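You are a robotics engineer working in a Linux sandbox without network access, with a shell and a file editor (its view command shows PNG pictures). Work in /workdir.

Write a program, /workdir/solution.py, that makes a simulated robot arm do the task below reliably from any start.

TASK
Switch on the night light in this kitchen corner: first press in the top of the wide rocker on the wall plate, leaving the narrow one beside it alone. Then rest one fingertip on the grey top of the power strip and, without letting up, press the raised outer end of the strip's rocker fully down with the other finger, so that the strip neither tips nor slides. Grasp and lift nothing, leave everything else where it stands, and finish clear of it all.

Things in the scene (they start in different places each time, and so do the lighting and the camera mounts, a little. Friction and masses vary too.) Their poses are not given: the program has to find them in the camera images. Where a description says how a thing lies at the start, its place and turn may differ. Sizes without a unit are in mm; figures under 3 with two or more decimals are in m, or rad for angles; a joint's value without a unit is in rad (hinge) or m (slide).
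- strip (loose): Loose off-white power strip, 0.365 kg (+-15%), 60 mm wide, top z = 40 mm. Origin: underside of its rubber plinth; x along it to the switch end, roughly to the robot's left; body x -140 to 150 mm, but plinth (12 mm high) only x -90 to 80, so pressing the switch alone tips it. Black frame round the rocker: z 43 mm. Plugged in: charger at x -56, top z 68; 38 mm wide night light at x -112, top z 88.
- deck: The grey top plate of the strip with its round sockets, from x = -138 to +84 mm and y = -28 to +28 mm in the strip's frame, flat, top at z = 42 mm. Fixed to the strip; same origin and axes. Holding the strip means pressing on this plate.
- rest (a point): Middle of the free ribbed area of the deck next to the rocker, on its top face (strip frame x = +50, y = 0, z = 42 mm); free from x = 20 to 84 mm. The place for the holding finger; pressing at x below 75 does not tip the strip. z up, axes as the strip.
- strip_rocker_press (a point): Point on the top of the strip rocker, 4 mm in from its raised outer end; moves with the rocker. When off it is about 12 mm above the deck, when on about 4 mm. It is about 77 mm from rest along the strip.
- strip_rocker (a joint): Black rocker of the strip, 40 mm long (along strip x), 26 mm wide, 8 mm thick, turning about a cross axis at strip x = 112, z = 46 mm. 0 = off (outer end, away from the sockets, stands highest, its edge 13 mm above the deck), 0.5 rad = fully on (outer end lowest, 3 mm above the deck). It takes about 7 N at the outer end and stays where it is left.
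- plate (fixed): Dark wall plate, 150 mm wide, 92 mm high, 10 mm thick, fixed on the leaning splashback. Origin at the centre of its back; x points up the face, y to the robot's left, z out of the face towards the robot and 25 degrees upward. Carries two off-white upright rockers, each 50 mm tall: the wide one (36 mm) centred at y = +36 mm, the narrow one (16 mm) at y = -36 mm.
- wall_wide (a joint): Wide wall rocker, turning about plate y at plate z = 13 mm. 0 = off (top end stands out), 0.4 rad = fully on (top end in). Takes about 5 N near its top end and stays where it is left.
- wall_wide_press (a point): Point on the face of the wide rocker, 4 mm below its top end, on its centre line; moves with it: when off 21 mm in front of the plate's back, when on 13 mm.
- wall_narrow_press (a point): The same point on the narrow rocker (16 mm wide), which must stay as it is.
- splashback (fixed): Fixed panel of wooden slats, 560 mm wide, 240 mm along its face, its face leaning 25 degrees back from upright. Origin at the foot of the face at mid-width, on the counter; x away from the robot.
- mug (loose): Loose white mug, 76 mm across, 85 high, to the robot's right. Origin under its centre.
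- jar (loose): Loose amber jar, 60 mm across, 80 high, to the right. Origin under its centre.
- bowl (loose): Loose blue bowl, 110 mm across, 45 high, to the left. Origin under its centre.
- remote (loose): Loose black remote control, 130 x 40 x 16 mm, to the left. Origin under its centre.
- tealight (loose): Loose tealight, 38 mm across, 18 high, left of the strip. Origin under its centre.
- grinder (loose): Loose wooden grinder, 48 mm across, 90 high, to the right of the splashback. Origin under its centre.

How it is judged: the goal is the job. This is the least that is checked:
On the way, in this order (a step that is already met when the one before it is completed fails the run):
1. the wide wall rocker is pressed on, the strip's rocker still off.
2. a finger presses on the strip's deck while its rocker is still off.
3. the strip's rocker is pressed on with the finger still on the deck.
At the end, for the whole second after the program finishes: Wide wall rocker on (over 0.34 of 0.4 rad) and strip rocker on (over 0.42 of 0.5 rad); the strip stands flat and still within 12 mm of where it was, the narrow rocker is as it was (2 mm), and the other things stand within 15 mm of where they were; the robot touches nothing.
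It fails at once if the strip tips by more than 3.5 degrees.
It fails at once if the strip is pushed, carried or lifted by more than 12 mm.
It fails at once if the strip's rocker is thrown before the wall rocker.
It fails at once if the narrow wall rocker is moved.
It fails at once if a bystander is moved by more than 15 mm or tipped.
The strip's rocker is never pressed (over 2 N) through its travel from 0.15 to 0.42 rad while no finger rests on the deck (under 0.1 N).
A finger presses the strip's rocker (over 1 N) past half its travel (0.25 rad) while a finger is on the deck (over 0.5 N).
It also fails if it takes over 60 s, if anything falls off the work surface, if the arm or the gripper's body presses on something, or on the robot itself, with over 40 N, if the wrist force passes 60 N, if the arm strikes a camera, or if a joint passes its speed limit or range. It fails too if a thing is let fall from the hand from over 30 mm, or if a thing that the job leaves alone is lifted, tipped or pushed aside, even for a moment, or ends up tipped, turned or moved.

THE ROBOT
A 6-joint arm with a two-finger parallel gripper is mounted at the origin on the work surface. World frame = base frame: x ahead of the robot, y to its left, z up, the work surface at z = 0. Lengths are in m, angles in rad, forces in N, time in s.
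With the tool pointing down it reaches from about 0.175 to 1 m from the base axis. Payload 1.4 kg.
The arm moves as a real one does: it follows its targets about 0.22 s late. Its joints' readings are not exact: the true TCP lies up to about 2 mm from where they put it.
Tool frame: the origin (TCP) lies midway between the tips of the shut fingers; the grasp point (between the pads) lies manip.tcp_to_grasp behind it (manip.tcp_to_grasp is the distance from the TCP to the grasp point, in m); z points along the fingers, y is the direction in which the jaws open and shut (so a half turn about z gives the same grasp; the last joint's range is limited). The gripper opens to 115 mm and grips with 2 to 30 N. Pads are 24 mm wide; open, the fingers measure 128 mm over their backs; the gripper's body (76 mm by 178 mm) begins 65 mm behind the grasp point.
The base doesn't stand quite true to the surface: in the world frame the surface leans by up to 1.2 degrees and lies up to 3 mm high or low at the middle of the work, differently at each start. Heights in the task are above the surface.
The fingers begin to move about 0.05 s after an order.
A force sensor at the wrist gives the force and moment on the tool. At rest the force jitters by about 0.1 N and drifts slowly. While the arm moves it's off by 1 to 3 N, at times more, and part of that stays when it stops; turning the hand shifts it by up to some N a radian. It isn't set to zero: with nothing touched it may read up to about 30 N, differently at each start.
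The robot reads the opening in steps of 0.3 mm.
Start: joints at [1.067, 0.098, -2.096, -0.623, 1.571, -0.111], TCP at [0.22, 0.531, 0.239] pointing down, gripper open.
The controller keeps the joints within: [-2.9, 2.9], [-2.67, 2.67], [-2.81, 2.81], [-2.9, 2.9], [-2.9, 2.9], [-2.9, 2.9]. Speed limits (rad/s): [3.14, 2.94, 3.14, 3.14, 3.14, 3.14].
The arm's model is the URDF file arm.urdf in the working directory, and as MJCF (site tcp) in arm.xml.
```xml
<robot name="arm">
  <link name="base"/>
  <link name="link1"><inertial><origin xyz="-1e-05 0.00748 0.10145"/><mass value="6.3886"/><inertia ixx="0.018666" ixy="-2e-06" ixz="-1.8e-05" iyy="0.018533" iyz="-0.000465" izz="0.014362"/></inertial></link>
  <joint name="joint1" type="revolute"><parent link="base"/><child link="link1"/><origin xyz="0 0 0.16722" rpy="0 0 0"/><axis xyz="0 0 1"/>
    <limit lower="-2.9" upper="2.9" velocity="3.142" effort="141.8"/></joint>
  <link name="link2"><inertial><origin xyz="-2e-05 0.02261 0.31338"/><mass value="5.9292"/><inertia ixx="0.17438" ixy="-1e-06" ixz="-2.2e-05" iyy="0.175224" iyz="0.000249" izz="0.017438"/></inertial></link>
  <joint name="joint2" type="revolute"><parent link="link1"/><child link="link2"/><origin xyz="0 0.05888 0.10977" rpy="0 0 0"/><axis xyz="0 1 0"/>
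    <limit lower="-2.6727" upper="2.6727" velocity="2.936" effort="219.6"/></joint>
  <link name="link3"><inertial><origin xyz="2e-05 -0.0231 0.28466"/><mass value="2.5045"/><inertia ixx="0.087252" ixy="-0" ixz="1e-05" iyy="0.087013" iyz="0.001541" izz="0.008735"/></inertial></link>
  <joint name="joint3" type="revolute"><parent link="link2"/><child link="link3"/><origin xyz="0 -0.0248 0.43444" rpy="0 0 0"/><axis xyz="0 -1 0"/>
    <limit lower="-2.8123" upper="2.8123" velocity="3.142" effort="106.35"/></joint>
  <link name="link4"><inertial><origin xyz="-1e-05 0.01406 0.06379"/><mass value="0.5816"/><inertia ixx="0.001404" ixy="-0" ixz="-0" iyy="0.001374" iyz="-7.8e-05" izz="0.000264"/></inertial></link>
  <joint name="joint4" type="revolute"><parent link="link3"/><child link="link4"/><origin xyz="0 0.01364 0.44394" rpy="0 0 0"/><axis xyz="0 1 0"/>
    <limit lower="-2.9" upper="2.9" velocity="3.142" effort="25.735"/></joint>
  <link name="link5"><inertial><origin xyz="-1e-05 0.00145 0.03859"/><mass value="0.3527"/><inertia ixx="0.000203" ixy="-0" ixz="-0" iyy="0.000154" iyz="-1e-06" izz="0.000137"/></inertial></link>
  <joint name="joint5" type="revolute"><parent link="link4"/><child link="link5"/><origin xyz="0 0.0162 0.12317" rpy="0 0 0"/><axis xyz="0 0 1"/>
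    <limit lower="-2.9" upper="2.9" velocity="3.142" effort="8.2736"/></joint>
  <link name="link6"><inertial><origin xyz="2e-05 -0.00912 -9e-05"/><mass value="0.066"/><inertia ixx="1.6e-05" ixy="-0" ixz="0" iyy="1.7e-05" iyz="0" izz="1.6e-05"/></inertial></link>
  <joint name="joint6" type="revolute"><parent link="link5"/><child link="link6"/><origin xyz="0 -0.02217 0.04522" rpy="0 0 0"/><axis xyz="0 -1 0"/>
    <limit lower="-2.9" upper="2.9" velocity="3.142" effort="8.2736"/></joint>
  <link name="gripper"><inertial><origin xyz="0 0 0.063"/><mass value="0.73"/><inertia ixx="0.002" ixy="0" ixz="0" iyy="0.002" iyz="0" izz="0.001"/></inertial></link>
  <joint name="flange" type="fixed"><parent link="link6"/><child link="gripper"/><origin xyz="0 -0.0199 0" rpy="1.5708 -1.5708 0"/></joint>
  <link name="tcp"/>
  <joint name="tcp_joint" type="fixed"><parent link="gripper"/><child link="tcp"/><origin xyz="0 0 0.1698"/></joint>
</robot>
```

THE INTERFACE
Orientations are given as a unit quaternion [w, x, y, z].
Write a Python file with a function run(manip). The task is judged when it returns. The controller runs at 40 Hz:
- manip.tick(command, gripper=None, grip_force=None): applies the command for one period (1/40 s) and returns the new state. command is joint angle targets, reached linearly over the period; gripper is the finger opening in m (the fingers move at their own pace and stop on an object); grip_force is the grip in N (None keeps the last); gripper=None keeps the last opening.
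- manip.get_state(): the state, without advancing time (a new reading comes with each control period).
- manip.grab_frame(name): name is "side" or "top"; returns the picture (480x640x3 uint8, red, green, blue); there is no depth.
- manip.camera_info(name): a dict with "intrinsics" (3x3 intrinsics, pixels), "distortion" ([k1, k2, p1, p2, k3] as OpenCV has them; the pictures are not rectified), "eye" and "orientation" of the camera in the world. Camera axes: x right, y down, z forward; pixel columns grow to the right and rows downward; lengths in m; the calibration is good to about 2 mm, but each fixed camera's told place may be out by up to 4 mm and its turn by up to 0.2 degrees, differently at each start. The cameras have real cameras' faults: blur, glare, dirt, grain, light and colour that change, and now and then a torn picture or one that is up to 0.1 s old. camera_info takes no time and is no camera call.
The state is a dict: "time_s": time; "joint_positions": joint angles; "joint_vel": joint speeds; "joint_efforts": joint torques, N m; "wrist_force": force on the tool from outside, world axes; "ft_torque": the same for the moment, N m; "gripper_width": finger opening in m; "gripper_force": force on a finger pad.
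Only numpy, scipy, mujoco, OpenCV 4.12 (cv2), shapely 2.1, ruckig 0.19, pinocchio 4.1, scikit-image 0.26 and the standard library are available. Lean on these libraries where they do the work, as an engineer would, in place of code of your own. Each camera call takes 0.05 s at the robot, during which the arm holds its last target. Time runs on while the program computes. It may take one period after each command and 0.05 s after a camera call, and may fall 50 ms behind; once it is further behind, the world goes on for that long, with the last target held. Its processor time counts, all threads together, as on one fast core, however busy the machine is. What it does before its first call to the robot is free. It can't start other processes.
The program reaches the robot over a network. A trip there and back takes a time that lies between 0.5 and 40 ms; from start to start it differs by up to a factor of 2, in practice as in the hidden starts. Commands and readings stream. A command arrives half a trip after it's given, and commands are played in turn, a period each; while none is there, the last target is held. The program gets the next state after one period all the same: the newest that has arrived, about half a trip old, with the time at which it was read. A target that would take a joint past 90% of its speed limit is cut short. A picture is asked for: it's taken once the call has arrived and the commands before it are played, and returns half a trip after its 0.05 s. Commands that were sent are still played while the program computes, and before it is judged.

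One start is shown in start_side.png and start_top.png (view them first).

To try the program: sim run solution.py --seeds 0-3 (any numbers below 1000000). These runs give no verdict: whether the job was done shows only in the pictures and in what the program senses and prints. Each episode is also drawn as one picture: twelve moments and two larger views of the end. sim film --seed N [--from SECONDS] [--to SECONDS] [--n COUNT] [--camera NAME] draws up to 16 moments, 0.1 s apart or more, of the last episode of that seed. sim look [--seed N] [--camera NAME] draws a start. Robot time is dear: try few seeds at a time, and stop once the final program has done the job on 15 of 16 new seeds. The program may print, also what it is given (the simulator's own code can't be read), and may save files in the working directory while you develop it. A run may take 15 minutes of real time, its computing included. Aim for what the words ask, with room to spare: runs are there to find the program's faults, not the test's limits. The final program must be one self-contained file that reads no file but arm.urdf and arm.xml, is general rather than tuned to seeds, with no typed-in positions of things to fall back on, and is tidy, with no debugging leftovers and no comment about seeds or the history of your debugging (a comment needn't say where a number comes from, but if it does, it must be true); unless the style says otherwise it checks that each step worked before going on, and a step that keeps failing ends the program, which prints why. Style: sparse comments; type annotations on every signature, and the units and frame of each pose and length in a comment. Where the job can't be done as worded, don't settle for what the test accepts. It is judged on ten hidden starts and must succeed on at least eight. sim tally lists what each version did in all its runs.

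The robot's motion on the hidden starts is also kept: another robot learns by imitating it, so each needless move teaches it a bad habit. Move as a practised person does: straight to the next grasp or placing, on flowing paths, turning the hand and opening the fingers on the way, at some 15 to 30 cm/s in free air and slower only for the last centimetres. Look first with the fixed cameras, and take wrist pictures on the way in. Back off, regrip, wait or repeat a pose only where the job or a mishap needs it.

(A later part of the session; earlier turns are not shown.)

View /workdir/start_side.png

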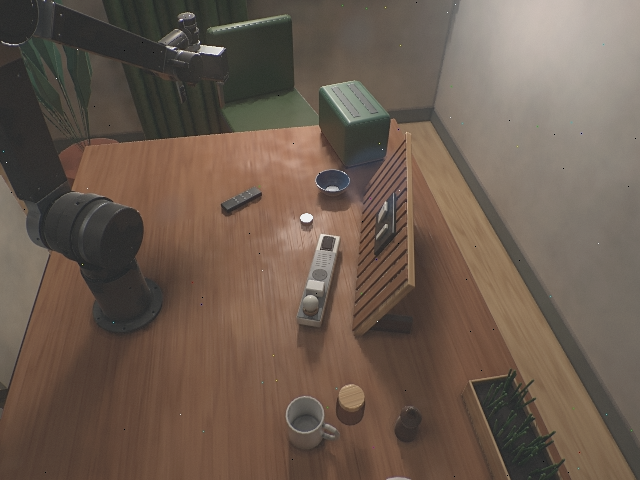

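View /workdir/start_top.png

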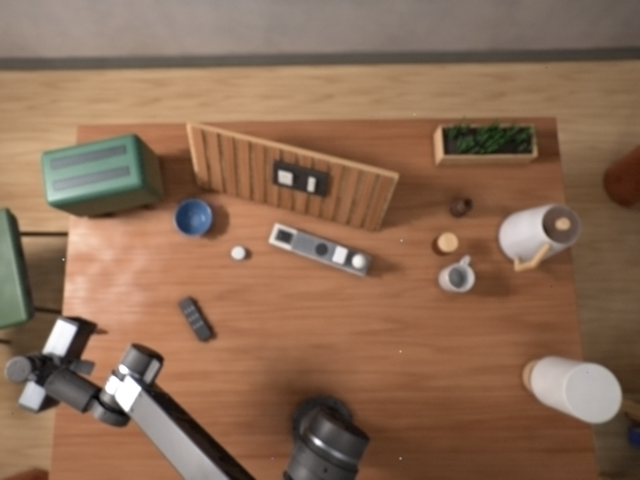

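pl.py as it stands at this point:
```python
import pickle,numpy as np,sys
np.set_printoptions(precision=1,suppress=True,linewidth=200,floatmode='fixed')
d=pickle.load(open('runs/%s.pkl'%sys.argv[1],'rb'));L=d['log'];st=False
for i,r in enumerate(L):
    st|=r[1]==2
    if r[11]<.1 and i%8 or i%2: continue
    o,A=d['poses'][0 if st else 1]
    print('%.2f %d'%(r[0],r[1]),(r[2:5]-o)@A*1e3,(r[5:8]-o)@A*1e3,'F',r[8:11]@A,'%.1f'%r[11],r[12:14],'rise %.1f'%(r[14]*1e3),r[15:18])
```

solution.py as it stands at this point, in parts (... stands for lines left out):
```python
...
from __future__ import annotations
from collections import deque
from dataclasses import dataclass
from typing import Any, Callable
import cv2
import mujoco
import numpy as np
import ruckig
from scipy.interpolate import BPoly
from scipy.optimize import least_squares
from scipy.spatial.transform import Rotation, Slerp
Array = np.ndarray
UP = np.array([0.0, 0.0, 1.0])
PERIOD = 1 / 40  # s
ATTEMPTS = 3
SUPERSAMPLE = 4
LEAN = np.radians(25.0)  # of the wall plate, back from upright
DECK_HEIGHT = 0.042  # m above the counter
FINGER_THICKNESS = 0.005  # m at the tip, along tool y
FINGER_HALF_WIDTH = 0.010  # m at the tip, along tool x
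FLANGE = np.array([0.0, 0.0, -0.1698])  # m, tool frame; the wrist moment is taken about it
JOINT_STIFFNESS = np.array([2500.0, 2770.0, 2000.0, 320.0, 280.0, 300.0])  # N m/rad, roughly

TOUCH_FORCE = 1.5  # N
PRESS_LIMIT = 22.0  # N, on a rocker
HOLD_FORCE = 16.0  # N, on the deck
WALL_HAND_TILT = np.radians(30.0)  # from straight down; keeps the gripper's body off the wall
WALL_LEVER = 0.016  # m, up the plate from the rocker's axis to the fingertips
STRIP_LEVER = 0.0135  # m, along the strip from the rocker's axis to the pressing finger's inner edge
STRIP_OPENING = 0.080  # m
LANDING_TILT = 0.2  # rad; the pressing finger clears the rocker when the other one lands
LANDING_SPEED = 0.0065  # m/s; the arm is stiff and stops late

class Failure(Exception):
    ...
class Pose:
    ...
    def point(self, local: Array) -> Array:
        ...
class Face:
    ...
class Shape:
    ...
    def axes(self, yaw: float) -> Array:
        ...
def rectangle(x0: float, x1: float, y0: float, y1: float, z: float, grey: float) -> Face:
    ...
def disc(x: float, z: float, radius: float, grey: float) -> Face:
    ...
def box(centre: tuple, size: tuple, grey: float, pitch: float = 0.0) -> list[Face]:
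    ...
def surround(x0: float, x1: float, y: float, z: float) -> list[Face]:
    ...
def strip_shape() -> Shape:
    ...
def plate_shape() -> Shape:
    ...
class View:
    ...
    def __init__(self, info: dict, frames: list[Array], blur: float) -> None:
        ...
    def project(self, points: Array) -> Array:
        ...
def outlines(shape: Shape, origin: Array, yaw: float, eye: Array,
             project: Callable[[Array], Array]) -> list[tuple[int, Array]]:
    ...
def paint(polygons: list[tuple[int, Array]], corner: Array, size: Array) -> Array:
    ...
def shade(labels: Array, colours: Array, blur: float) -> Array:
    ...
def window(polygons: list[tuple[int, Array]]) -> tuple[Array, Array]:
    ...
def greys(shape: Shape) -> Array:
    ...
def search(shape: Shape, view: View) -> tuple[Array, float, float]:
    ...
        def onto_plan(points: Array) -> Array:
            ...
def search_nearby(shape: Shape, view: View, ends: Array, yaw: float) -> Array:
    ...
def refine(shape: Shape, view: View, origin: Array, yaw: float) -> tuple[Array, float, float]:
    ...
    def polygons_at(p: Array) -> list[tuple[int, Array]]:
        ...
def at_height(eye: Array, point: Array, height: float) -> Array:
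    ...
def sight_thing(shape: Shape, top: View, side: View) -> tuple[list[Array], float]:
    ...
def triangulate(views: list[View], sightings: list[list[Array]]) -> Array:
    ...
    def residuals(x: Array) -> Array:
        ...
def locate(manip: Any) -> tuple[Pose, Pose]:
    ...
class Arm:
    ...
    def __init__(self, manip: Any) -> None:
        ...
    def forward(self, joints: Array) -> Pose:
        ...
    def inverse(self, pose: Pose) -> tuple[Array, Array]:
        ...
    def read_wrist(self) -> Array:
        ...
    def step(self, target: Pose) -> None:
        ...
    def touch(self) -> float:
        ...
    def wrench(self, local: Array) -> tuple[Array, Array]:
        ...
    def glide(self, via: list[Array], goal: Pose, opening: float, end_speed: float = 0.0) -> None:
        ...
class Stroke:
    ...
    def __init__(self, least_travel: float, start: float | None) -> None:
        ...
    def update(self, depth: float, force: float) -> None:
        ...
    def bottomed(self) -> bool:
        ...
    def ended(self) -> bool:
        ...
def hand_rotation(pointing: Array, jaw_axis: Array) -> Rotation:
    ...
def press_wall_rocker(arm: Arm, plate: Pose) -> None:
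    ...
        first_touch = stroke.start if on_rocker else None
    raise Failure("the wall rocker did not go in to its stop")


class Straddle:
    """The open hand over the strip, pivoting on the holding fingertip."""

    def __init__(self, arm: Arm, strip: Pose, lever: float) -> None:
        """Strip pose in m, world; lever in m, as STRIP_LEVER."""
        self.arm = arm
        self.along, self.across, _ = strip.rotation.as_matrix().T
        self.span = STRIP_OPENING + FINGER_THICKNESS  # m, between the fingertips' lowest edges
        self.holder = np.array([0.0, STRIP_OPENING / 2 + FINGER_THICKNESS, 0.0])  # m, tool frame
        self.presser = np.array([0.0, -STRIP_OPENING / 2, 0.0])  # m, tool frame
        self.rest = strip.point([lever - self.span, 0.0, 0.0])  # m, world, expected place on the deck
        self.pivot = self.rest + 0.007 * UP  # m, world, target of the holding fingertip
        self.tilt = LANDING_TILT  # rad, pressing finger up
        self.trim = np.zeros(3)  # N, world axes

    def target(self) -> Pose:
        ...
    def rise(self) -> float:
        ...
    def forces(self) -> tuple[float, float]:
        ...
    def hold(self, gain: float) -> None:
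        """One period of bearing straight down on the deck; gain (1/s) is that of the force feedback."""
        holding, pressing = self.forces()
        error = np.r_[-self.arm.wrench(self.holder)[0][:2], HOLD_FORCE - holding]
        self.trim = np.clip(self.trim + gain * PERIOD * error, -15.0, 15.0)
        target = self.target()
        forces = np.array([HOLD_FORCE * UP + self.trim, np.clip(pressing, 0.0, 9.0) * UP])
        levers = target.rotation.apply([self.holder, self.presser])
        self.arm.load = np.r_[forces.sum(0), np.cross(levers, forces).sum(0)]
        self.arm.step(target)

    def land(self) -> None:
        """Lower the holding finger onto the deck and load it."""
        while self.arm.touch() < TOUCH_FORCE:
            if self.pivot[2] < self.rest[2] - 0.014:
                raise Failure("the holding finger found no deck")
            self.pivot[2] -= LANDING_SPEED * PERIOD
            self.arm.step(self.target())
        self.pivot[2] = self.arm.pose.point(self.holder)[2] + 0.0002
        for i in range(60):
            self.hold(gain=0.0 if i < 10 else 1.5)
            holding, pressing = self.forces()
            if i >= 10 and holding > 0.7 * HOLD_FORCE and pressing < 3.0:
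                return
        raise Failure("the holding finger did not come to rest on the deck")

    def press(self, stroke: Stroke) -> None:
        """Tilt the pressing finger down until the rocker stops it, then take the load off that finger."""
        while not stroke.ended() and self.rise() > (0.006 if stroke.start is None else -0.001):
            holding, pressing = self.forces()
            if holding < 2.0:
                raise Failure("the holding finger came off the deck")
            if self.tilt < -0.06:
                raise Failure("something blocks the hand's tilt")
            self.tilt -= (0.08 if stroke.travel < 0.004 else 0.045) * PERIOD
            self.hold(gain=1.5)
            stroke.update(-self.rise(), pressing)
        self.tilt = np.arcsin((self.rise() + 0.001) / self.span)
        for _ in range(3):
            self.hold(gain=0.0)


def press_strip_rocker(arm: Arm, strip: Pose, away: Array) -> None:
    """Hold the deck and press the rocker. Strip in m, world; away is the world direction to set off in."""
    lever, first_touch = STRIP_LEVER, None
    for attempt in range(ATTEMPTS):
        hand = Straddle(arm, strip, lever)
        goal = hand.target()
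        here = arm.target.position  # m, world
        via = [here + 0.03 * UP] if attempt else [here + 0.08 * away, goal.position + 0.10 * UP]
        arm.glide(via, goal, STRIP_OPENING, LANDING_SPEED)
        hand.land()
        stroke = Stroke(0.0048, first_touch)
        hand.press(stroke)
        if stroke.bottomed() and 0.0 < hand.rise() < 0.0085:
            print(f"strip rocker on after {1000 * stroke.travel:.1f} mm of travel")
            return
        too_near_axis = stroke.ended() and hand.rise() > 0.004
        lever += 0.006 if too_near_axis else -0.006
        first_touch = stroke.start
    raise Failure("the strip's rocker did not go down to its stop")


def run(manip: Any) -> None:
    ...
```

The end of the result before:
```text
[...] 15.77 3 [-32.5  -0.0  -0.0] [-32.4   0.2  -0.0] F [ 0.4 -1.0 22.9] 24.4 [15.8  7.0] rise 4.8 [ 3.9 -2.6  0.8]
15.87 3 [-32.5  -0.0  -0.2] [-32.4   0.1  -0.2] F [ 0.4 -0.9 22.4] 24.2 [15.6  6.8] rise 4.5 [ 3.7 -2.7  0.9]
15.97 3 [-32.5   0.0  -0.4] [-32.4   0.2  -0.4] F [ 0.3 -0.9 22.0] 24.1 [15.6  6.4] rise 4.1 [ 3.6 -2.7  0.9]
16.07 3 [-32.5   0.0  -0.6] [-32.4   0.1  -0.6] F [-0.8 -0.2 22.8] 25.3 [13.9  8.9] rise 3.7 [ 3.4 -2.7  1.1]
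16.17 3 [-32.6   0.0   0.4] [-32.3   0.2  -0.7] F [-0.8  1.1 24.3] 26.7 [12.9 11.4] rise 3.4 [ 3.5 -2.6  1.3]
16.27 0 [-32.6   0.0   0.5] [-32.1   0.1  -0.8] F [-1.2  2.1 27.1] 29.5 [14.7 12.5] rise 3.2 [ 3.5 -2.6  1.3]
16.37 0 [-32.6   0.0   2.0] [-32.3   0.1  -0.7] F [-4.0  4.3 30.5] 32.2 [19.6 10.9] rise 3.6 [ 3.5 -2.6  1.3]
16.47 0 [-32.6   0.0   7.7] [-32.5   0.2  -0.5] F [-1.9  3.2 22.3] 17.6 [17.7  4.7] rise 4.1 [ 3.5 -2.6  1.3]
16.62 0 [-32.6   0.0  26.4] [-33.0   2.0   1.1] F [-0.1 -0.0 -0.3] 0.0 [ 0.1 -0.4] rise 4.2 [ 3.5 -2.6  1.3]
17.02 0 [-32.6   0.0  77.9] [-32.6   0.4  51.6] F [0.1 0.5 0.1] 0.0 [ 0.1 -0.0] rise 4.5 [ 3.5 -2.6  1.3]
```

```bash
cd /workdir; python - <<'E'
s=open('solution.py').read()
def r(a,b):
    global s
    assert a in s,a
    s=s.replace(a,b)
r("""        holding, pressing = self.forces()
        error = np.r_[-self.arm.wrench(self.holder)[0][:2], HOLD_FORCE - holding]
        self.trim = np.clip(self.trim + gain * PERIOD * error, -15.0, 15.0)
        target = self.target()
        forces = np.array([HOLD_FORCE * UP + self.trim, np.clip(pressing, 0.0, 9.0) * UP])
""","""        error = np.r_[-self.arm.wrench(self.holder)[0][:2], HOLD_FORCE - self.forces()[0]]
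        self.trim = np.clip(self.trim + gain * PERIOD * error, (-10.0, -10.0, -1.5), 10.0)
        # The arm lags, so the rocker's load is fed forward just before the finger meets it.
        pressing = np.interp(self.rise(), (0.0135, 0.015), (ROCKER_FORCE, 0.0))
        target = self.target()
        forces = np.array([HOLD_FORCE * UP + self.trim, pressing * UP])
""")
r("HOLD_FORCE = 16.0  # N, on the deck\n","HOLD_FORCE = 15.0  # N, on the deck\nROCKER_FORCE = 8.0  # N, expected on the strip's rocker\n")
r("else 1.5)","else 1.0)");r("gain=1.5","gain=1.0")
r("(0.006 if stroke.start is None","(0.008 if stroke.start is None")
r("strip: Pose, lever: float) -> None:\n        \"\"\"Strip pose in m, world; lever in m, as STRIP_LEVER.","strip: Pose, lever: float, hover: float) -> None:\n        \"\"\"Strip pose in m, world; lever in m, as STRIP_LEVER; hover in m above the deck.")
r("self.rest + 0.007 * UP","self.rest + hover * UP")
r("Straddle(arm, strip, lever)","Straddle(arm, strip, lever, hover=0.003 if attempt else 0.007)")
r("        hand.land()\n","        hand.land()\n        strip = Pose(np.r_[strip.position[:2], hand.pivot[2]], strip.rotation)\n")
open('solution.py','w').write(s)
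E
cat solution.py harness.py > t.py; (sim run t.py --seeds 103; sim run t.py --seeds 100;sim run t.py --seeds 107) | tee out.txt; k=$(grep key out.txt | awk '{print $2}'); OMP_NUM_THREADS=1 python chk.py $k; for j in $(echo $k | cut -d' ' -f1,2); do python pl.py $j | awk '$1>7.5 && NR%3==0'; done
```

```text
seed 103: ran (19.62 s, 0.17 s of it while the program computed)
  peaks (forces smoothed over 0.04 s; joint_speed as a share of its limit): {'wrist_N': 28.24, 'joint_speed': 0.2}
  printed:
    wall rocker on after 7.2 mm of travel
    strip rocker on after 8.8 mm of travel
    key 319602
seed 103 drawn, picture: /workdir/pics/film_34_103.png
1 run
seed 100: ran (15.14 s, 0.18 s of it while the program computed)
  peaks (forces smoothed over 0.04 s; joint_speed as a share of its limit): {'wrist_N': 35.74, 'joint_speed': 0.22}
  printed:
    wall rocker on after 6.6 mm of travel
    strip rocker on after 6.5 mm of travel
    key 350654
seed 100 drawn, picture: /workdir/pics/film_35_100.png
1 run
seed 107: ran (16.42 s, 0.17 s of it while the program computed)
  peaks (forces smoothed over 0.04 s; joint_speed as a share of its limit): {'wrist_N': 35.74, 'joint_speed': 0.18}
  printed:
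    wall rocker on after 9.0 mm of travel
    strip rocker on after 6.7 mm of travel
    key 322021
seed 107 drawn, picture: /workdir/pics/film_36_107.png
1 run
319602 shift [ 0.1 -0.1] -0.1 deg wall -0.20>0.15 clear 56 wallF 6.6 z 22.7 deck z -2.1 hold 8.4-22.0 lat 9.6/4.8 press 7.8 max 12.0 rise 12.3>3.4
350654 shift [ 1.8 -0.4] -0.4 deg wall -0.20>0.25 clear 58 wallF 7.7 z 23.8 deck z -0.1 hold 8.5-22.0 lat 9.9/3.5 press 12.8 max 17.9 rise 11.1>4.4
322021 shift [ 0.1 -0.4] 0.3 deg wall -0.20>0.20 clear 56 wallF 5.3 z 24.5 deck z -0.8 hold 10.3-23.1 lat 9.8/3.6 press 13.1 max 18.1 rise 10.9>4.0
7.82 2 [-27.4   0.0  10.9] [-27.4  -0.1  12.6] F [ 0.0 -0.1  0.2] 0.0 [ 0.2 -0.0] rise 16.9 [0.0 0.0 0.0]
8.42 2 [-27.4   0.0   7.0] [-27.4  -0.0   8.6] F [-0.1  0.1  0.2] 0.0 [-0.1  0.3] rise 16.9 [0.0 0.0 0.0]
8.77 2 [-27.4   0.0   7.0] [-27.4  -0.2   6.6] F [-1.1  5.1  8.4] 11.7 [ 8.5 -0.1] rise 16.9 [0.0 0.0 0.0]
8.92 2 [-27.4   0.0   7.0] [-27.4  -0.2   6.4] F [-1.9  8.7 19.4] 20.8 [19.6 -0.2] rise 16.9 [0.0 0.0 0.0]
9.07 3 [-27.3   0.0   6.6] [-27.4  -0.1   6.4] F [-1.3  5.2 21.1] 20.5 [20.7  0.3] rise 16.9 [ 0.9  0.2 -0.8]
9.22 3 [-27.2  -0.0   6.1] [-27.4  -0.1   6.3] F [ 1.4  4.5 20.6] 20.8 [20.1  0.6] rise 16.7 [ 1.6  0.2 -1.5]
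9.37 3 [-27.1  -0.0   5.6] [-27.4  -0.1   5.9] F [ 2.0  4.2 20.1] 20.1 [19.5  0.6] rise 15.9 [ 2.2 -0.1 -1.5]
9.52 3 [-27.0  -0.0   5.0] [-27.3  -0.1   5.4] F [ 1.4  3.0 18.5] 18.6 [17.2  1.3] rise 15.0 [ 2.8 -0.4 -1.5]
9.67 3 [-27.0   0.0   4.5] [-27.2  -0.1   4.9] F [ 1.6  1.8 16.6] 16.6 [16.0  0.6] rise 14.0 [ 3.2 -0.6 -1.5]
9.82 3 [-26.9  -0.0   4.0] [-27.1  -0.0   4.4] F [ 2.3 -0.2 16.0] 15.6 [15.4  0.6] rise 13.0 [ 3.3 -0.9 -1.5]
9.97 3 [-26.8  -0.0   3.4] [-27.0   0.0   3.8] F [ 3.1 -1.7 16.7] 16.8 [16.0  0.6] rise 11.9 [ 3.1 -1.3 -1.5]
10.12 3 [-26.8  -0.0   2.9] [-27.0   0.0   3.2] F [ 3.1 -1.8 17.5] 17.5 [17.2  0.3] rise 10.9 [ 2.9 -1.8 -1.5]
10.27 3 [-26.7  -0.0   2.4] [-26.9   0.0   2.7] F [ 2.5 -1.4 17.9] 17.5 [17.0  0.9] rise 9.9 [ 2.6 -2.2 -1.5]
10.42 3 [-26.7   0.0   1.8] [-26.8   0.0   2.1] F [ 2.4 -1.6 17.3] 17.3 [17.1  0.2] rise 8.9 [ 2.3 -2.6 -1.5]
10.57 3 [-26.6   0.0   1.3] [-26.8   0.0   1.6] F [ 2.2 -1.4 17.1] 17.2 [17.3 -0.2] rise 7.8 [ 2.1 -2.9 -1.5]
10.72 0 [-26.7   0.0   2.9] [-26.7   0.1   1.2] F [-0.2 -0.2 18.4] 19.5 [19.1 -0.7] rise 7.2 [ 2.1 -2.9 -1.5]
10.87 0 [-26.8   0.0   7.8] [-26.7  -0.0   1.7] F [-1.7  4.2 21.5] 18.8 [22.1 -0.6] rise 8.2 [ 2.1 -2.9 -1.5]
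11.02 0 [-28.1  -0.0  19.2] [-26.9   1.3   2.9] F [-0.2 -0.2  0.2] 0.0 [0.0 0.2] rise 8.7 [ 2.1 -2.9 -1.5]
11.62 2 [-33.4   0.0   8.0] [-33.6   0.3   8.9] F [0.2 0.3 0.1] 0.0 [ 0.4 -0.3] rise 16.6 [0.0 0.0 0.0]
12.07 2 [-33.4   0.0   5.1] [-33.3  -0.0   6.8] F [-0.3  0.2  1.0] 2.9 [0.3 0.6] rise 16.9 [0.0 0.0 0.0]
12.22 2 [-33.4   0.0   7.0] [-33.2  -0.1   6.5] F [-1.5  8.1 17.0] 17.6 [17.0 -0.1] rise 16.9 [0.0 0.0 0.0]
12.37 3 [-33.4   0.0   6.9] [-33.3  -0.0   6.4] F [-0.9  4.7 20.7] 20.4 [20.3  0.4] rise 16.9 [ 0.3  0.0 -0.2]
12.52 3 [-33.3   0.0   6.3] [-33.3  -0.0   6.4] F [ 0.4  1.4 18.9] 19.1 [18.6  0.3] rise 16.9 [ 0.7  0.1 -0.9]
12.67 3 [-33.2   0.0   5.8] [-33.3  -0.0   6.2] F [ 2.6  1.8 19.2] 19.0 [18.0  1.2] rise 16.4 [ 1.0 -0.2 -1.4]
12.82 3 [-33.1   0.0   5.3] [-33.2  -0.0   5.7] F [ 2.5  1.0 17.2] 17.2 [16.0  1.1] rise 15.5 [ 1.2 -0.6 -1.5]
12.97 3 [-33.0   0.0   4.7] [-33.1   0.0   5.2] F [ 2.4  0.1 15.4] 14.7 [14.6  0.8] rise 14.5 [ 1.3 -1.0 -1.5]
13.12 3 [-32.9   0.0   4.2] [-33.0   0.1   4.7] F [ 2.5 -1.8 12.8] 12.4 [12.1  0.7] rise 13.5 [ 1.2 -1.3 -1.3]
13.27 3 [-32.9   0.0   3.7] [-33.0   0.1   4.1] F [ 3.2 -3.1 13.2] 14.7 [11.9  1.3] rise 12.5 [ 0.8 -1.8 -0.8]
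13.42 3 [-32.8   0.0   3.1] [-32.8   0.1   3.7] F [ 2.0 -1.9 17.3] 16.7 [9.5 7.8] rise 11.5 [ 0.4 -2.1 -0.2]
13.57 3 [-32.7   0.0   2.6] [-32.6   0.1   3.1] F [ 1.6 -1.2 18.3] 17.2 [8.7 9.6] rise 10.6 [ 0.2 -2.3  0.7]
13.72 3 [-32.7   0.0   2.1] [-32.5   0.1   2.6] F [ 1.3 -1.8 18.6] 17.9 [9.0 9.6] rise 9.5 [-0.0 -2.6  1.6]
13.87 3 [-32.6  -0.0   1.5] [-32.4   0.1   2.0] F [ 1.4 -1.6 18.9] 19.0 [10.2  8.7] rise 8.5 [-0.3 -2.8  2.4]
14.02 3 [-32.6   0.0   1.1] [-32.4   0.1   1.5] F [ 1.6 -1.0 19.5] 20.1 [11.5  8.0] rise 7.5 [-0.5 -3.0  3.1]
14.17 3 [-32.6   0.0   0.8] [-32.3   0.1   0.9] F [ 1.0 -1.3 20.1] 21.2 [12.0  8.1] rise 6.6 [-0.7 -3.2  3.6]
14.32 3 [-32.6   0.0   0.5] [-32.3   0.1   0.6] F [ 1.1 -1.1 20.6] 21.6 [13.6  7.0] rise 5.9 [-0.9 -3.3  3.9]
14.47 3 [-32.6   0.0   0.2] [-32.3   0.1   0.2] F [ 1.0 -1.1 20.8] 22.2 [14.1  6.8] rise 5.3 [-1.0 -3.5  4.1]
14.62 3 [-32.5   0.0  -0.1] [-32.3   0.1  -0.1] F [ 0.7 -1.3 20.8] 22.5 [13.9  6.9] rise 4.7 [-1.2 -3.6  4.2]
14.77 3 [-32.5   0.0  -0.4] [-32.3   0.1  -0.4] F [ 0.9 -1.3 21.2] 22.7 [15.0  6.2] rise 4.2 [-1.4 -3.7  4.3]
14.92 3 [-32.5  -0.0  -0.7] [-32.2   0.1  -0.6] F [-0.2 -0.0 22.5] 24.8 [13.3  9.2] rise 3.6 [-1.5 -3.8  4.4]
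15.07 3 [-32.6   0.0   0.3] [-32.0   0.1  -0.7] F [-0.3  1.1 24.8] 26.9 [12.8 12.0] rise 3.1 [-1.5 -3.8  4.5]
15.22 0 [-32.6   0.0   1.9] [-32.1   0.0  -0.7] F [-3.8  4.3 28.3] 29.4 [18.2 10.0] rise 3.5 [-1.5 -3.8  4.5]
15.37 0 [-32.6   0.0  12.7] [-32.5   0.3  -0.2] F [-0.2 -2.0  7.6] 2.4 [7.3 0.2] rise 4.1 [-1.5 -3.8  4.5]
15.82 0 [-32.6   0.0  75.0] [-32.7   1.0  43.7] F [-0.2 -0.8 -0.6] 0.0 [-0.7  0.1] rise 4.3 [-1.5 -3.8  4.5]
7.94 2 [-27.4   0.0   7.3] [-27.4  -0.0   8.9] F [-0.0  0.0  0.3] 0.7 [0.3 0.1] rise 16.9 [0.0 0.0 0.0]
8.09 2 [-27.4   0.0   9.0] [-27.4  -0.2   8.5] F [-0.7  9.1 14.6] 16.8 [14.7 -0.1] rise 16.9 [0.0 0.0 0.0]
8.24 2 [-27.4   0.0   9.0] [-27.4  -0.1   8.4] F [-0.7  7.9 21.3] 22.0 [21.2  0.1] rise 16.9 [ 0.2  0.0 -0.1]
8.39 3 [-27.3   0.0   8.4] [-27.4  -0.1   8.4] F [-0.4  4.5 20.5] 20.4 [20.2  0.3] rise 16.9 [ 1.2  0.2 -1.1]
8.54 3 [-27.2   0.0   7.9] [-27.4  -0.1   8.2] F [ 2.5  3.1 18.7] 17.8 [17.8  1.0] rise 16.5 [ 1.8  0.1 -1.5]
8.69 3 [-27.1   0.0   7.4] [-27.3  -0.0   7.9] F [ 2.7 -0.5 11.8] 10.9 [11.4  0.4] rise 15.6 [ 2.1 -0.2 -1.4]
8.84 3 [-27.0   0.0   6.9] [-27.3   0.0   7.3] F [ 2.0 -1.5  9.7] 10.3 [8.5 1.3] rise 14.7 [ 1.9 -0.6 -0.6]
8.99 3 [-26.9   0.0   6.3] [-27.2   0.0   6.8] F [ 2.4 -1.6 11.2] 11.5 [11.3 -0.0] rise 13.7 [ 1.8 -0.9  0.2]
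9.14 3 [-26.9   0.0   5.8] [-27.1   0.0   6.2] F [ 2.6 -0.8 15.0] 15.9 [14.3  0.7] rise 12.6 [ 1.6 -1.3  0.6]
9.29 3 [-26.8   0.0   5.2] [-27.0   0.0   5.6] F [ 2.8 -1.1 18.2] 18.4 [17.4  0.9] rise 11.6 [ 1.5 -1.7  0.5]
9.44 3 [-26.7   0.0   4.7] [-26.9   0.0   5.1] F [ 0.1  0.7 21.8] 20.8 [11.7 10.1] rise 10.7 [ 1.5 -2.0  0.5]
9.59 3 [-26.7   0.0   4.2] [-26.6   0.0   4.7] F [ 0.3  0.8 21.8] 21.2 [ 9.4 12.4] rise 9.7 [ 1.6 -2.0  1.1]
9.74 3 [-26.6  -0.0   3.6] [-26.5   0.0   4.2] F [ 0.2  1.2 22.7] 22.3 [ 9.4 13.2] rise 8.8 [ 1.7 -2.0  2.0]
9.89 3 [-26.6   0.0   3.1] [-26.3   0.1   3.6] F [ 0.8  1.1 23.1] 23.1 [ 9.4 13.7] rise 7.8 [ 1.9 -2.1  2.8]
10.04 3 [-26.6  -0.0   2.6] [-26.1   0.1   3.0] F [ 1.3  0.9 23.8] 24.4 [10.4 13.3] rise 6.8 [ 2.1 -2.3  3.5]
10.19 3 [-26.6  -0.0   2.3] [-26.0   0.1   2.5] F [ 1.6  0.8 23.7] 26.0 [11.5 12.2] rise 5.8 [ 2.3 -2.5  4.1]
10.34 3 [-26.5   0.0   2.0] [-25.9   0.1   2.1] F [ 1.6  0.7 24.4] 27.2 [13.2 11.1] rise 5.1 [ 2.4 -2.7  4.5]
10.49 3 [-26.5   0.0   1.7] [-25.7   0.1   1.9] F [ 0.6  2.5 28.6] 30.5 [12.2 16.4] rise 4.5 [ 2.6 -2.9  4.8]
10.64 0 [-26.6   0.0   3.0] [-25.5   0.0   1.8] F [ 0.4  4.0 31.5] 33.4 [14.2 17.4] rise 4.1 [ 2.7 -2.9  4.8]
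10.79 0 [-26.6   0.0   6.7] [-25.9   0.0   2.0] F [-1.9  7.3 32.3] 29.9 [18.7 13.5] rise 4.9 [ 2.7 -2.9  4.8]
11.04 0 [-26.6   0.0  36.8] [-26.8   2.5   6.2] F [-0.0  0.0 -0.0] 0.0 [-0.3  0.3] rise 5.3 [ 2.7 -2.9  4.8]
```

```bash
cd /workdir; python - <<'E'
s=open('solution.py').read()
def r(a,b):
    global s
    assert a in s,a
    s=s.replace(a,b)
r("HOLD_FORCE = 15.0","HOLD_FORCE = 16.0")
r("        error = np.r_[-self.arm.wrench(self.holder)[0][:2], HOLD_FORCE - self.forces()[0]]\n","        holding, pressing = self.forces()\n        error = np.r_[-self.arm.wrench(self.holder)[0][:2], HOLD_FORCE - holding]\n")
r("        pressing = np.interp(self.rise(), (0.0135, 0.015), (ROCKER_FORCE, 0.0))\n","        expected = np.interp(self.rise(), (0.0135, 0.015), (ROCKER_FORCE, 0.0))\n")
r("self.trim, pressing * UP])","self.trim, np.clip(pressing, expected, 1.5 * expected) * UP])")
open('solution.py','w').write(s)
E
sim run solution.py --seeds 200-207 | tee f1.txt | grep -v drawn
```

```text
seed 200: ran (13.27 s, 0.14 s of it while the program computed)
  peaks (forces smoothed over 0.04 s; joint_speed as a share of its limit): {'wrist_N': 31.54, 'joint_speed': 0.19}
  printed:
    wall rocker on after 7.0 mm of travel
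    strip rocker on after 8.2 mm of travel
seed 201: ran (13.46 s, 0.12 s of it while the program computed)
  peaks (forces smoothed over 0.04 s; joint_speed as a share of its limit): {'wrist_N': 35.24, 'joint_speed': 0.23}
  printed:
    wall rocker on after 9.2 mm of travel
    strip rocker on after 8.4 mm of travel
seed 202: ran (13.61 s, 0.14 s of it while the program computed)
  peaks (forces smoothed over 0.04 s; joint_speed as a share of its limit): {'wrist_N': 33.8, 'joint_speed': 0.21}
  printed:
    wall rocker on after 7.3 mm of travel
    strip rocker on after 8.2 mm of travel
seed 203: ran (13.15 s, 0.17 s of it while the program computed)
  peaks (forces smoothed over 0.04 s; joint_speed as a share of its limit): {'wrist_N': 34.84, 'joint_speed': 0.29}
  printed:
    wall rocker on after 6.5 mm of travel
    strip rocker on after 9.2 mm of travel
seed 204: ran (13.27 s, 0.25 s of it while the program computed)
  peaks (forces smoothed over 0.04 s; joint_speed as a share of its limit): {'wrist_N': 39.83, 'joint_speed': 0.27}
  printed:
    wall rocker on after 6.6 mm of travel
    strip rocker on after 7.3 mm of travel
seed 205: ran (13.22 s, 0.17 s of it while the program computed)
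  peaks (forces smoothed over 0.04 s; joint_speed as a share of its limit): {'wrist_N': 33.45, 'joint_speed': 0.22}
  printed:
    wall rocker on after 7.0 mm of travel
    strip rocker on after 9.3 mm of travel
seed 206: ran (12.78 s, 0.17 s of it while the program computed)
  peaks (forces smoothed over 0.04 s; joint_speed as a share of its limit): {'wrist_N': 34.75, 'joint_speed': 0.27}
  printed:
    wall rocker on after 6.5 mm of travel
    strip rocker on after 8.4 mm of travel
seed 207: ran (12.76 s, 0.07 s of it while the program computed)
  peaks (forces smoothed over 0.04 s; joint_speed as a share of its limit): {'wrist_N': 34.49, 'joint_speed': 0.27}
  printed:
    wall rocker on after 6.9 mm of travel
    strip rocker on after 8.4 mm of travel
8 run
```

```bash
cd /workdir; sim run solution.py --seeds 208-215 | tee f2.txt | grep -v drawn; python - <<'E'
import cv2,re,numpy as np
fs=re.findall(r'picture: (\S+)',open('f1.txt').read()+open('f2.txt').read())
T=[]
for f in fs:
    im=cv2.imread(f)
    a=cv2.resize(im[55:205,95:245],(300,300),interpolation=cv2.INTER_CUBIC)
    b=im[675+110:675+410,790:1090]
    T.append(np.hstack([a,b]))
for k in(0,1):
    cv2.imwrite(f'pics/E{k}.png',cv2.resize(np.vstack([np.hstack(T[8*k+i:8*k+i+2]) for i in range(0,8,2)]),None,fx=1.5,fy=1.5,interpolation=cv2.INTER_CUBIC))
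E
sim tally | tail -8
```

View /workdir/pics/E0.png

View /workdir/pics/E1.png

```text
seed 208: ran (11.72 s, 0.21 s of it while the program computed)
  peaks (forces smoothed over 0.04 s; joint_speed as a share of its limit): {'wrist_N': 35.59, 'joint_speed': 0.25}
  printed:
    wall rocker on after 7.0 mm of travel
    strip rocker on after 7.9 mm of travel
seed 209: ran (13.72 s, 0.13 s of it while the program computed)
  peaks (forces smoothed over 0.04 s; joint_speed as a share of its limit): {'wrist_N': 29.61, 'joint_speed': 0.2}
  printed:
    wall rocker on after 7.8 mm of travel
    strip rocker on after 7.2 mm of travel
seed 210: ran (14.11 s, 0.16 s of it while the program computed)
  peaks (forces smoothed over 0.04 s; joint_speed as a share of its limit): {'wrist_N': 37.68, 'joint_speed': 0.19}
  printed:
    wall rocker on after 8.7 mm of travel
    strip rocker on after 7.1 mm of travel
seed 211: ran (13.73 s, 0.14 s of it while the program computed)
  peaks (forces smoothed over 0.04 s; joint_speed as a share of its limit): {'wrist_N': 36.62, 'joint_speed': 0.24}
  printed:
    wall rocker on after 6.9 mm of travel
    strip rocker on after 7.4 mm of travel
seed 212: ran (13.57 s, 0.23 s of it while the program computed)
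  peaks (forces smoothed over 0.04 s; joint_speed as a share of its limit): {'wrist_N': 37.3, 'joint_speed': 0.21}
  printed:
    wall rocker on after 6.7 mm of travel
    strip rocker on after 7.6 mm of travel
seed 213: ran (12.97 s, 0.18 s of it while the program computed)
  peaks (forces smoothed over 0.04 s; joint_speed as a share of its limit): {'wrist_N': 36.99, 'joint_speed': 0.3}
  printed:
    wall rocker on after 5.8 mm of travel
    strip rocker on after 8.3 mm of travel
seed 214: ran (13.81 s, 0.15 s of it while the program computed)
  peaks (forces smoothed over 0.04 s; joint_speed as a share of its limit): {'wrist_N': 36.88, 'joint_speed': 0.29}
  printed:
    wall rocker on after 7.6 mm of travel
    strip rocker on after 8.0 mm of travel
seed 215: ran (14.02 s, 0.15 s of it while the program computed)
  peaks (forces smoothed over 0.04 s; joint_speed as a share of its limit): {'wrist_N': 33.22, 'joint_speed': 0.21}
  printed:
    wall rocker on after 7.2 mm of travel
    strip rocker on after 9.1 mm of travel
8 run
version 5, t.py: 7 runs, on seeds 0-3,6-8; peak wrist force 39 N, highest fall 0 mm, largest shift of a thing to be left alone 1 mm
version 6, ta.py: 1 runs, on seeds 1; peak wrist force 32 N, highest fall 0 mm, largest shift of a thing to be left alone 0 mm
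version 7, tb.py: 1 runs, on seeds 1; peak wrist force 32 N, highest fall 0 mm, largest shift of a thing to be left alone 0 mm
version 8, tc.py: 1 runs, on seeds 3; peak wrist force 39 N, highest fall 0 mm, largest shift of a thing to be left alone 1 mm
version 9, solution.py: 8 runs, on seeds 100-107; peak wrist force 39 N, highest fall 0 mm, largest shift of a thing to be left alone 0 mm
version 10, t.py: 1 runs, on seeds 103; peak wrist force 31 N, highest fall 0 mm, largest shift of a thing to be left alone 0 mm
version 11, t.py: 3 runs, on seeds 100,103,107; peak wrist force 36 N, highest fall 0 mm, largest shift of a thing to be left alone 0 mm
version 12, solution.py as it stands: 16 runs, on seeds 200-215; peak wrist force 40 N, highest fall 0 mm, largest shift of a thing to be left alone 1 mm
```

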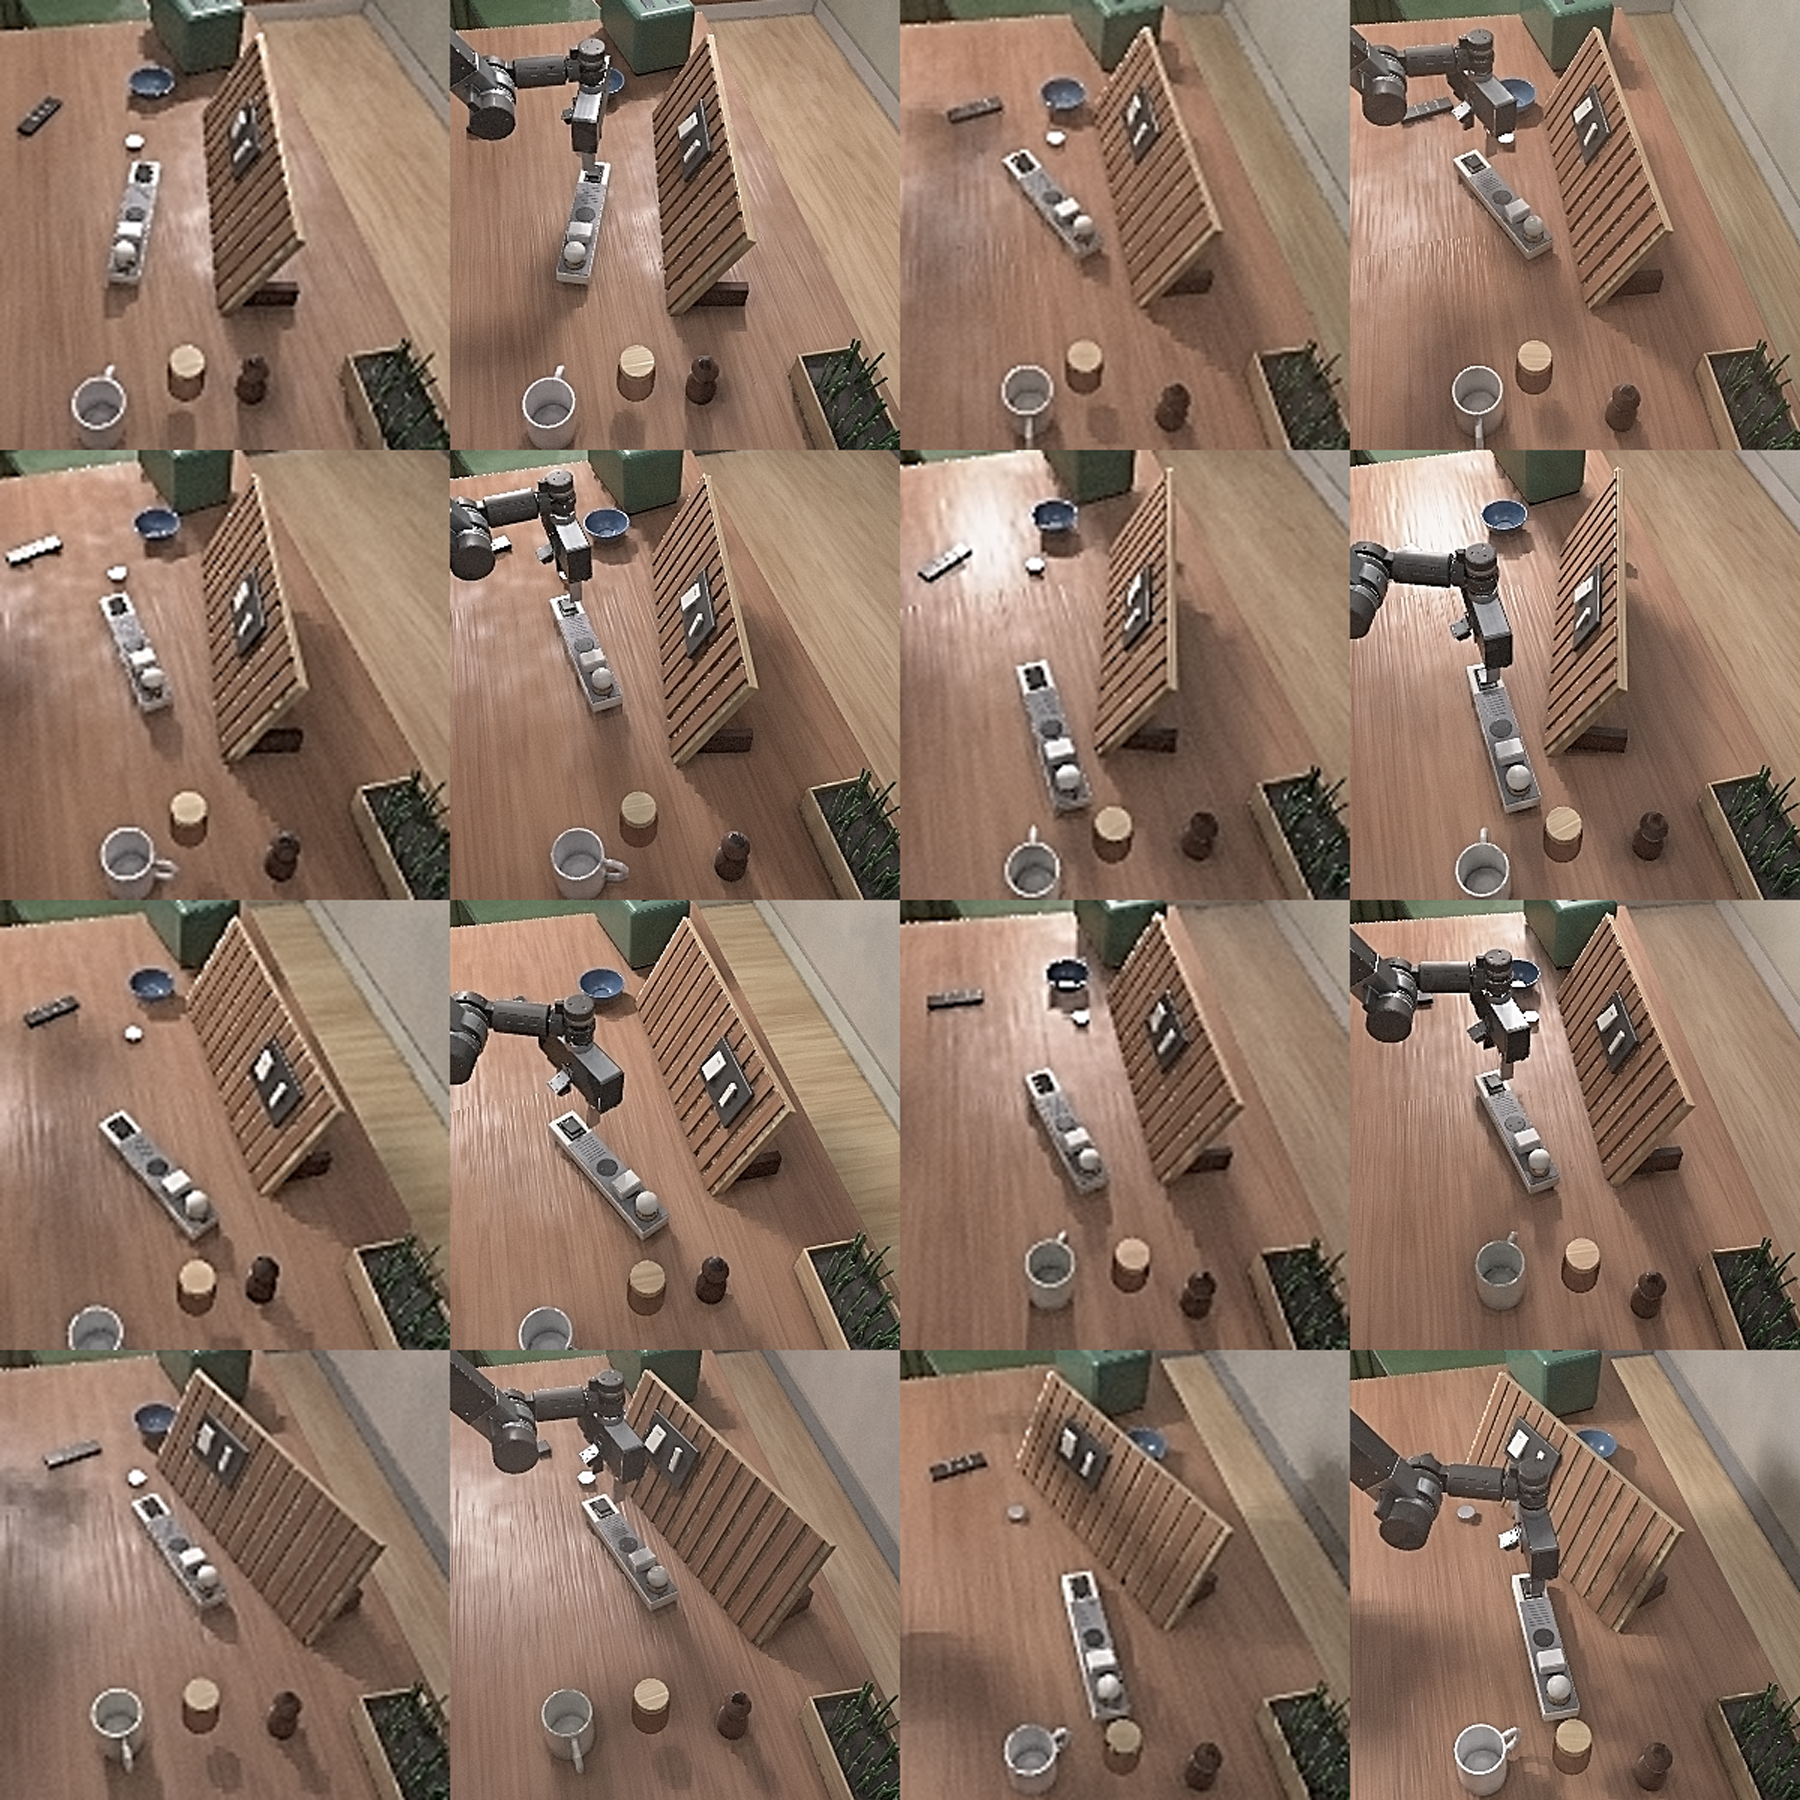

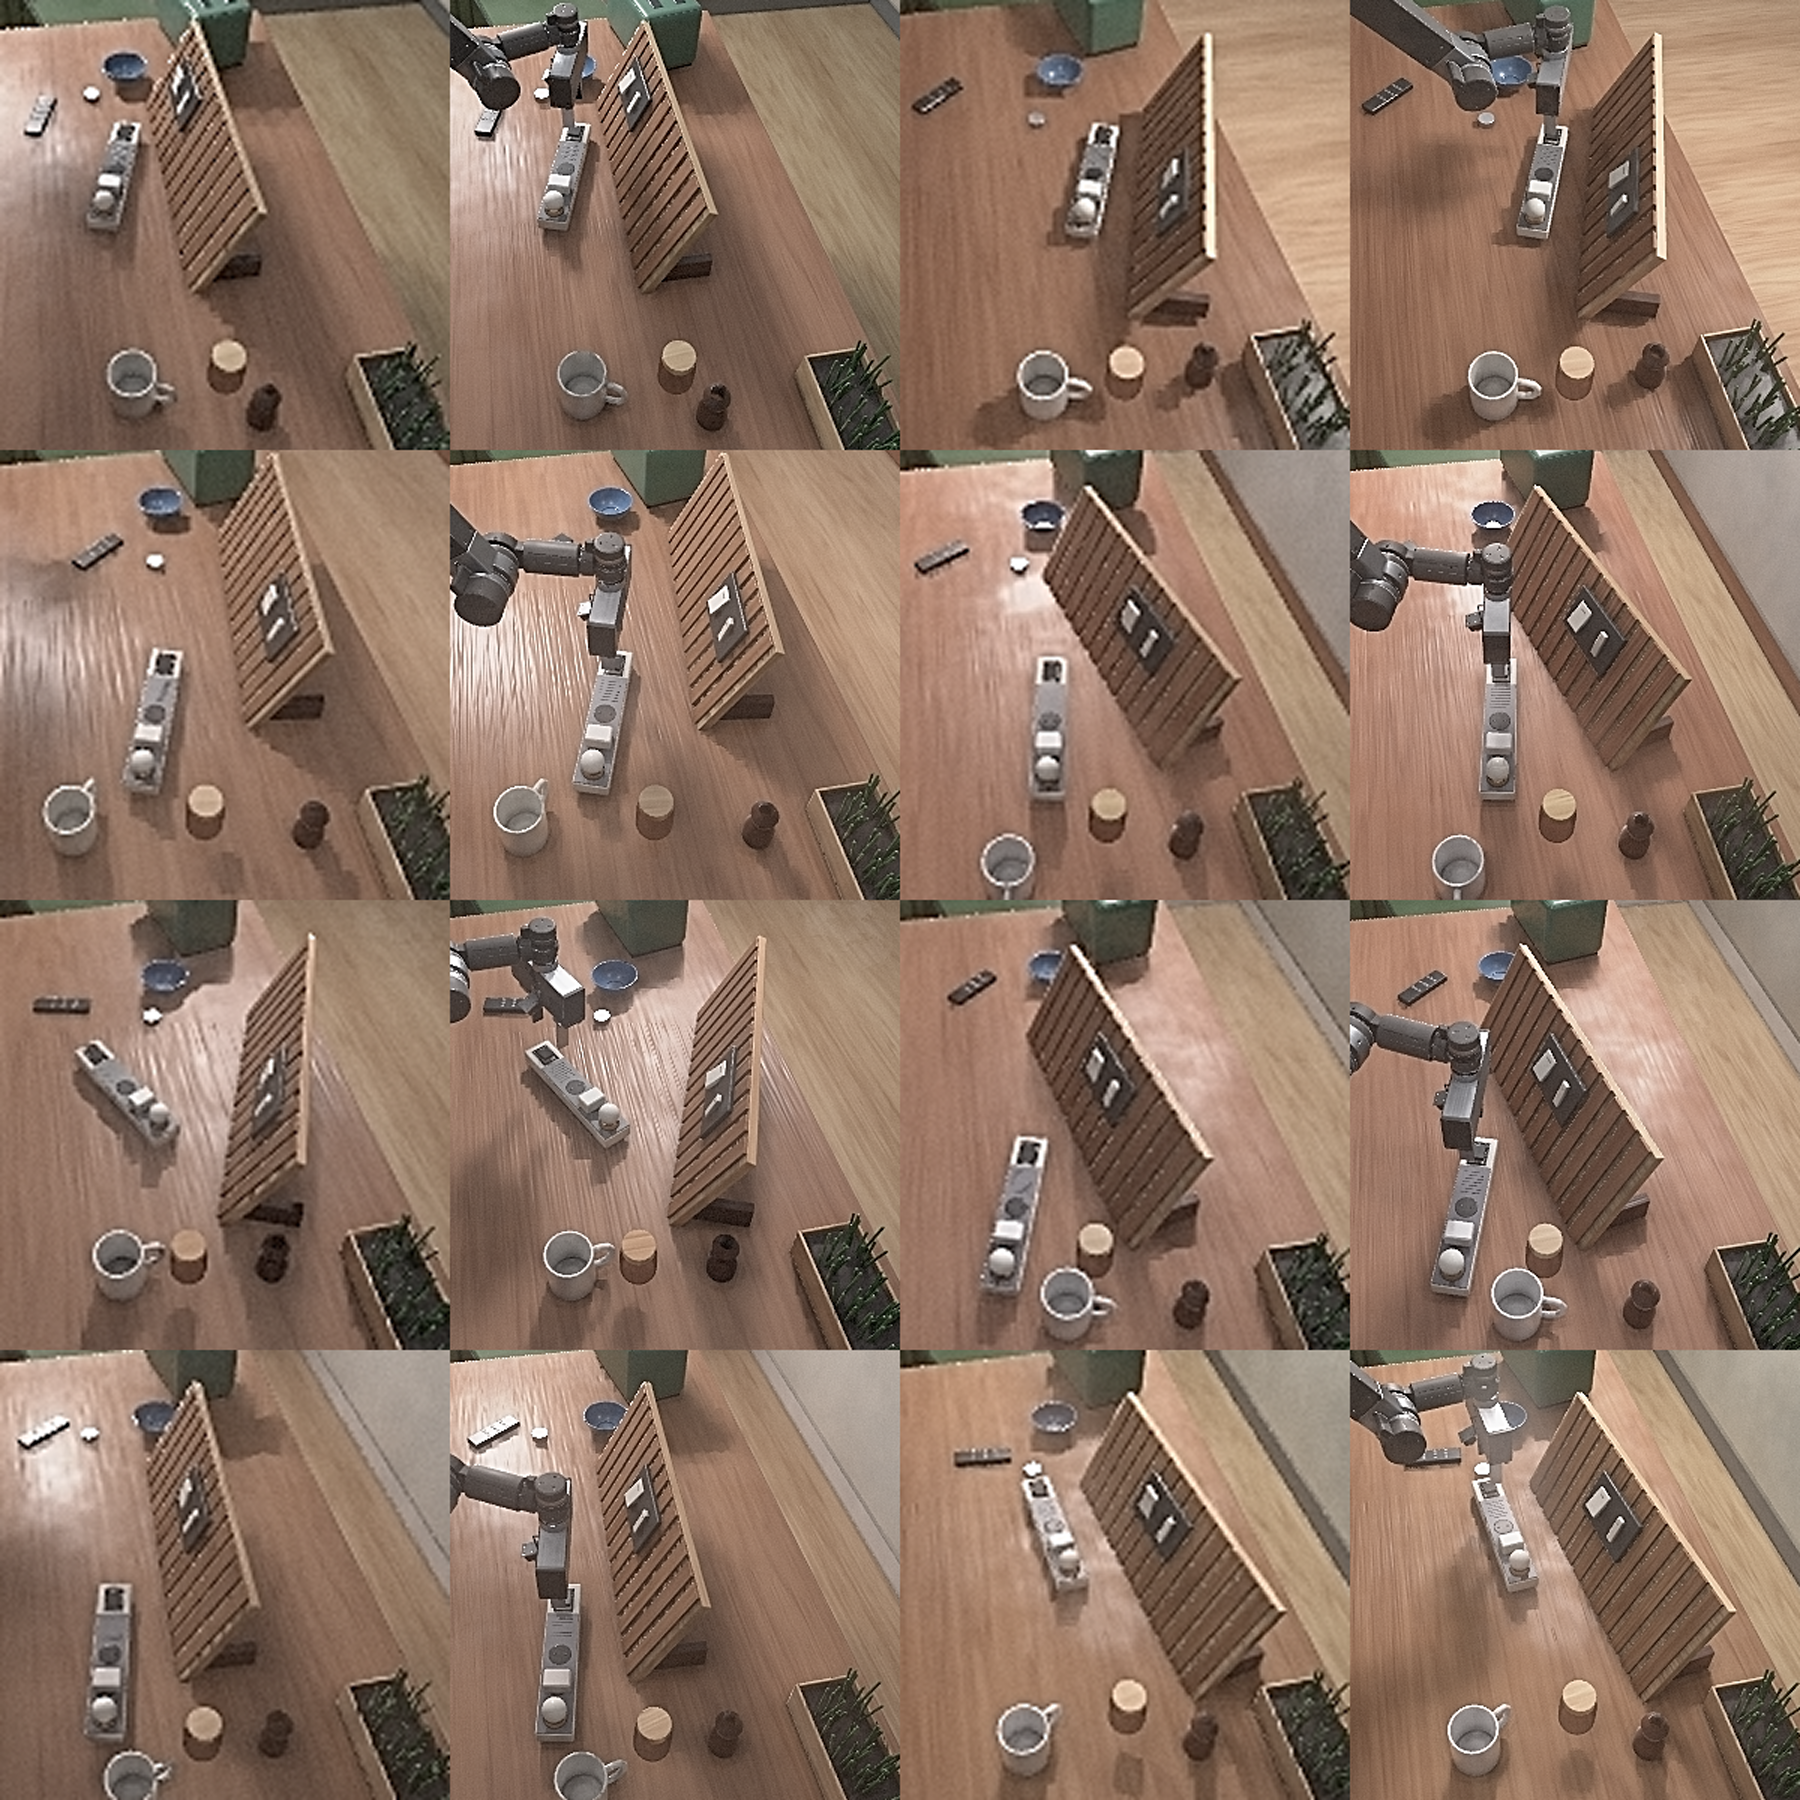

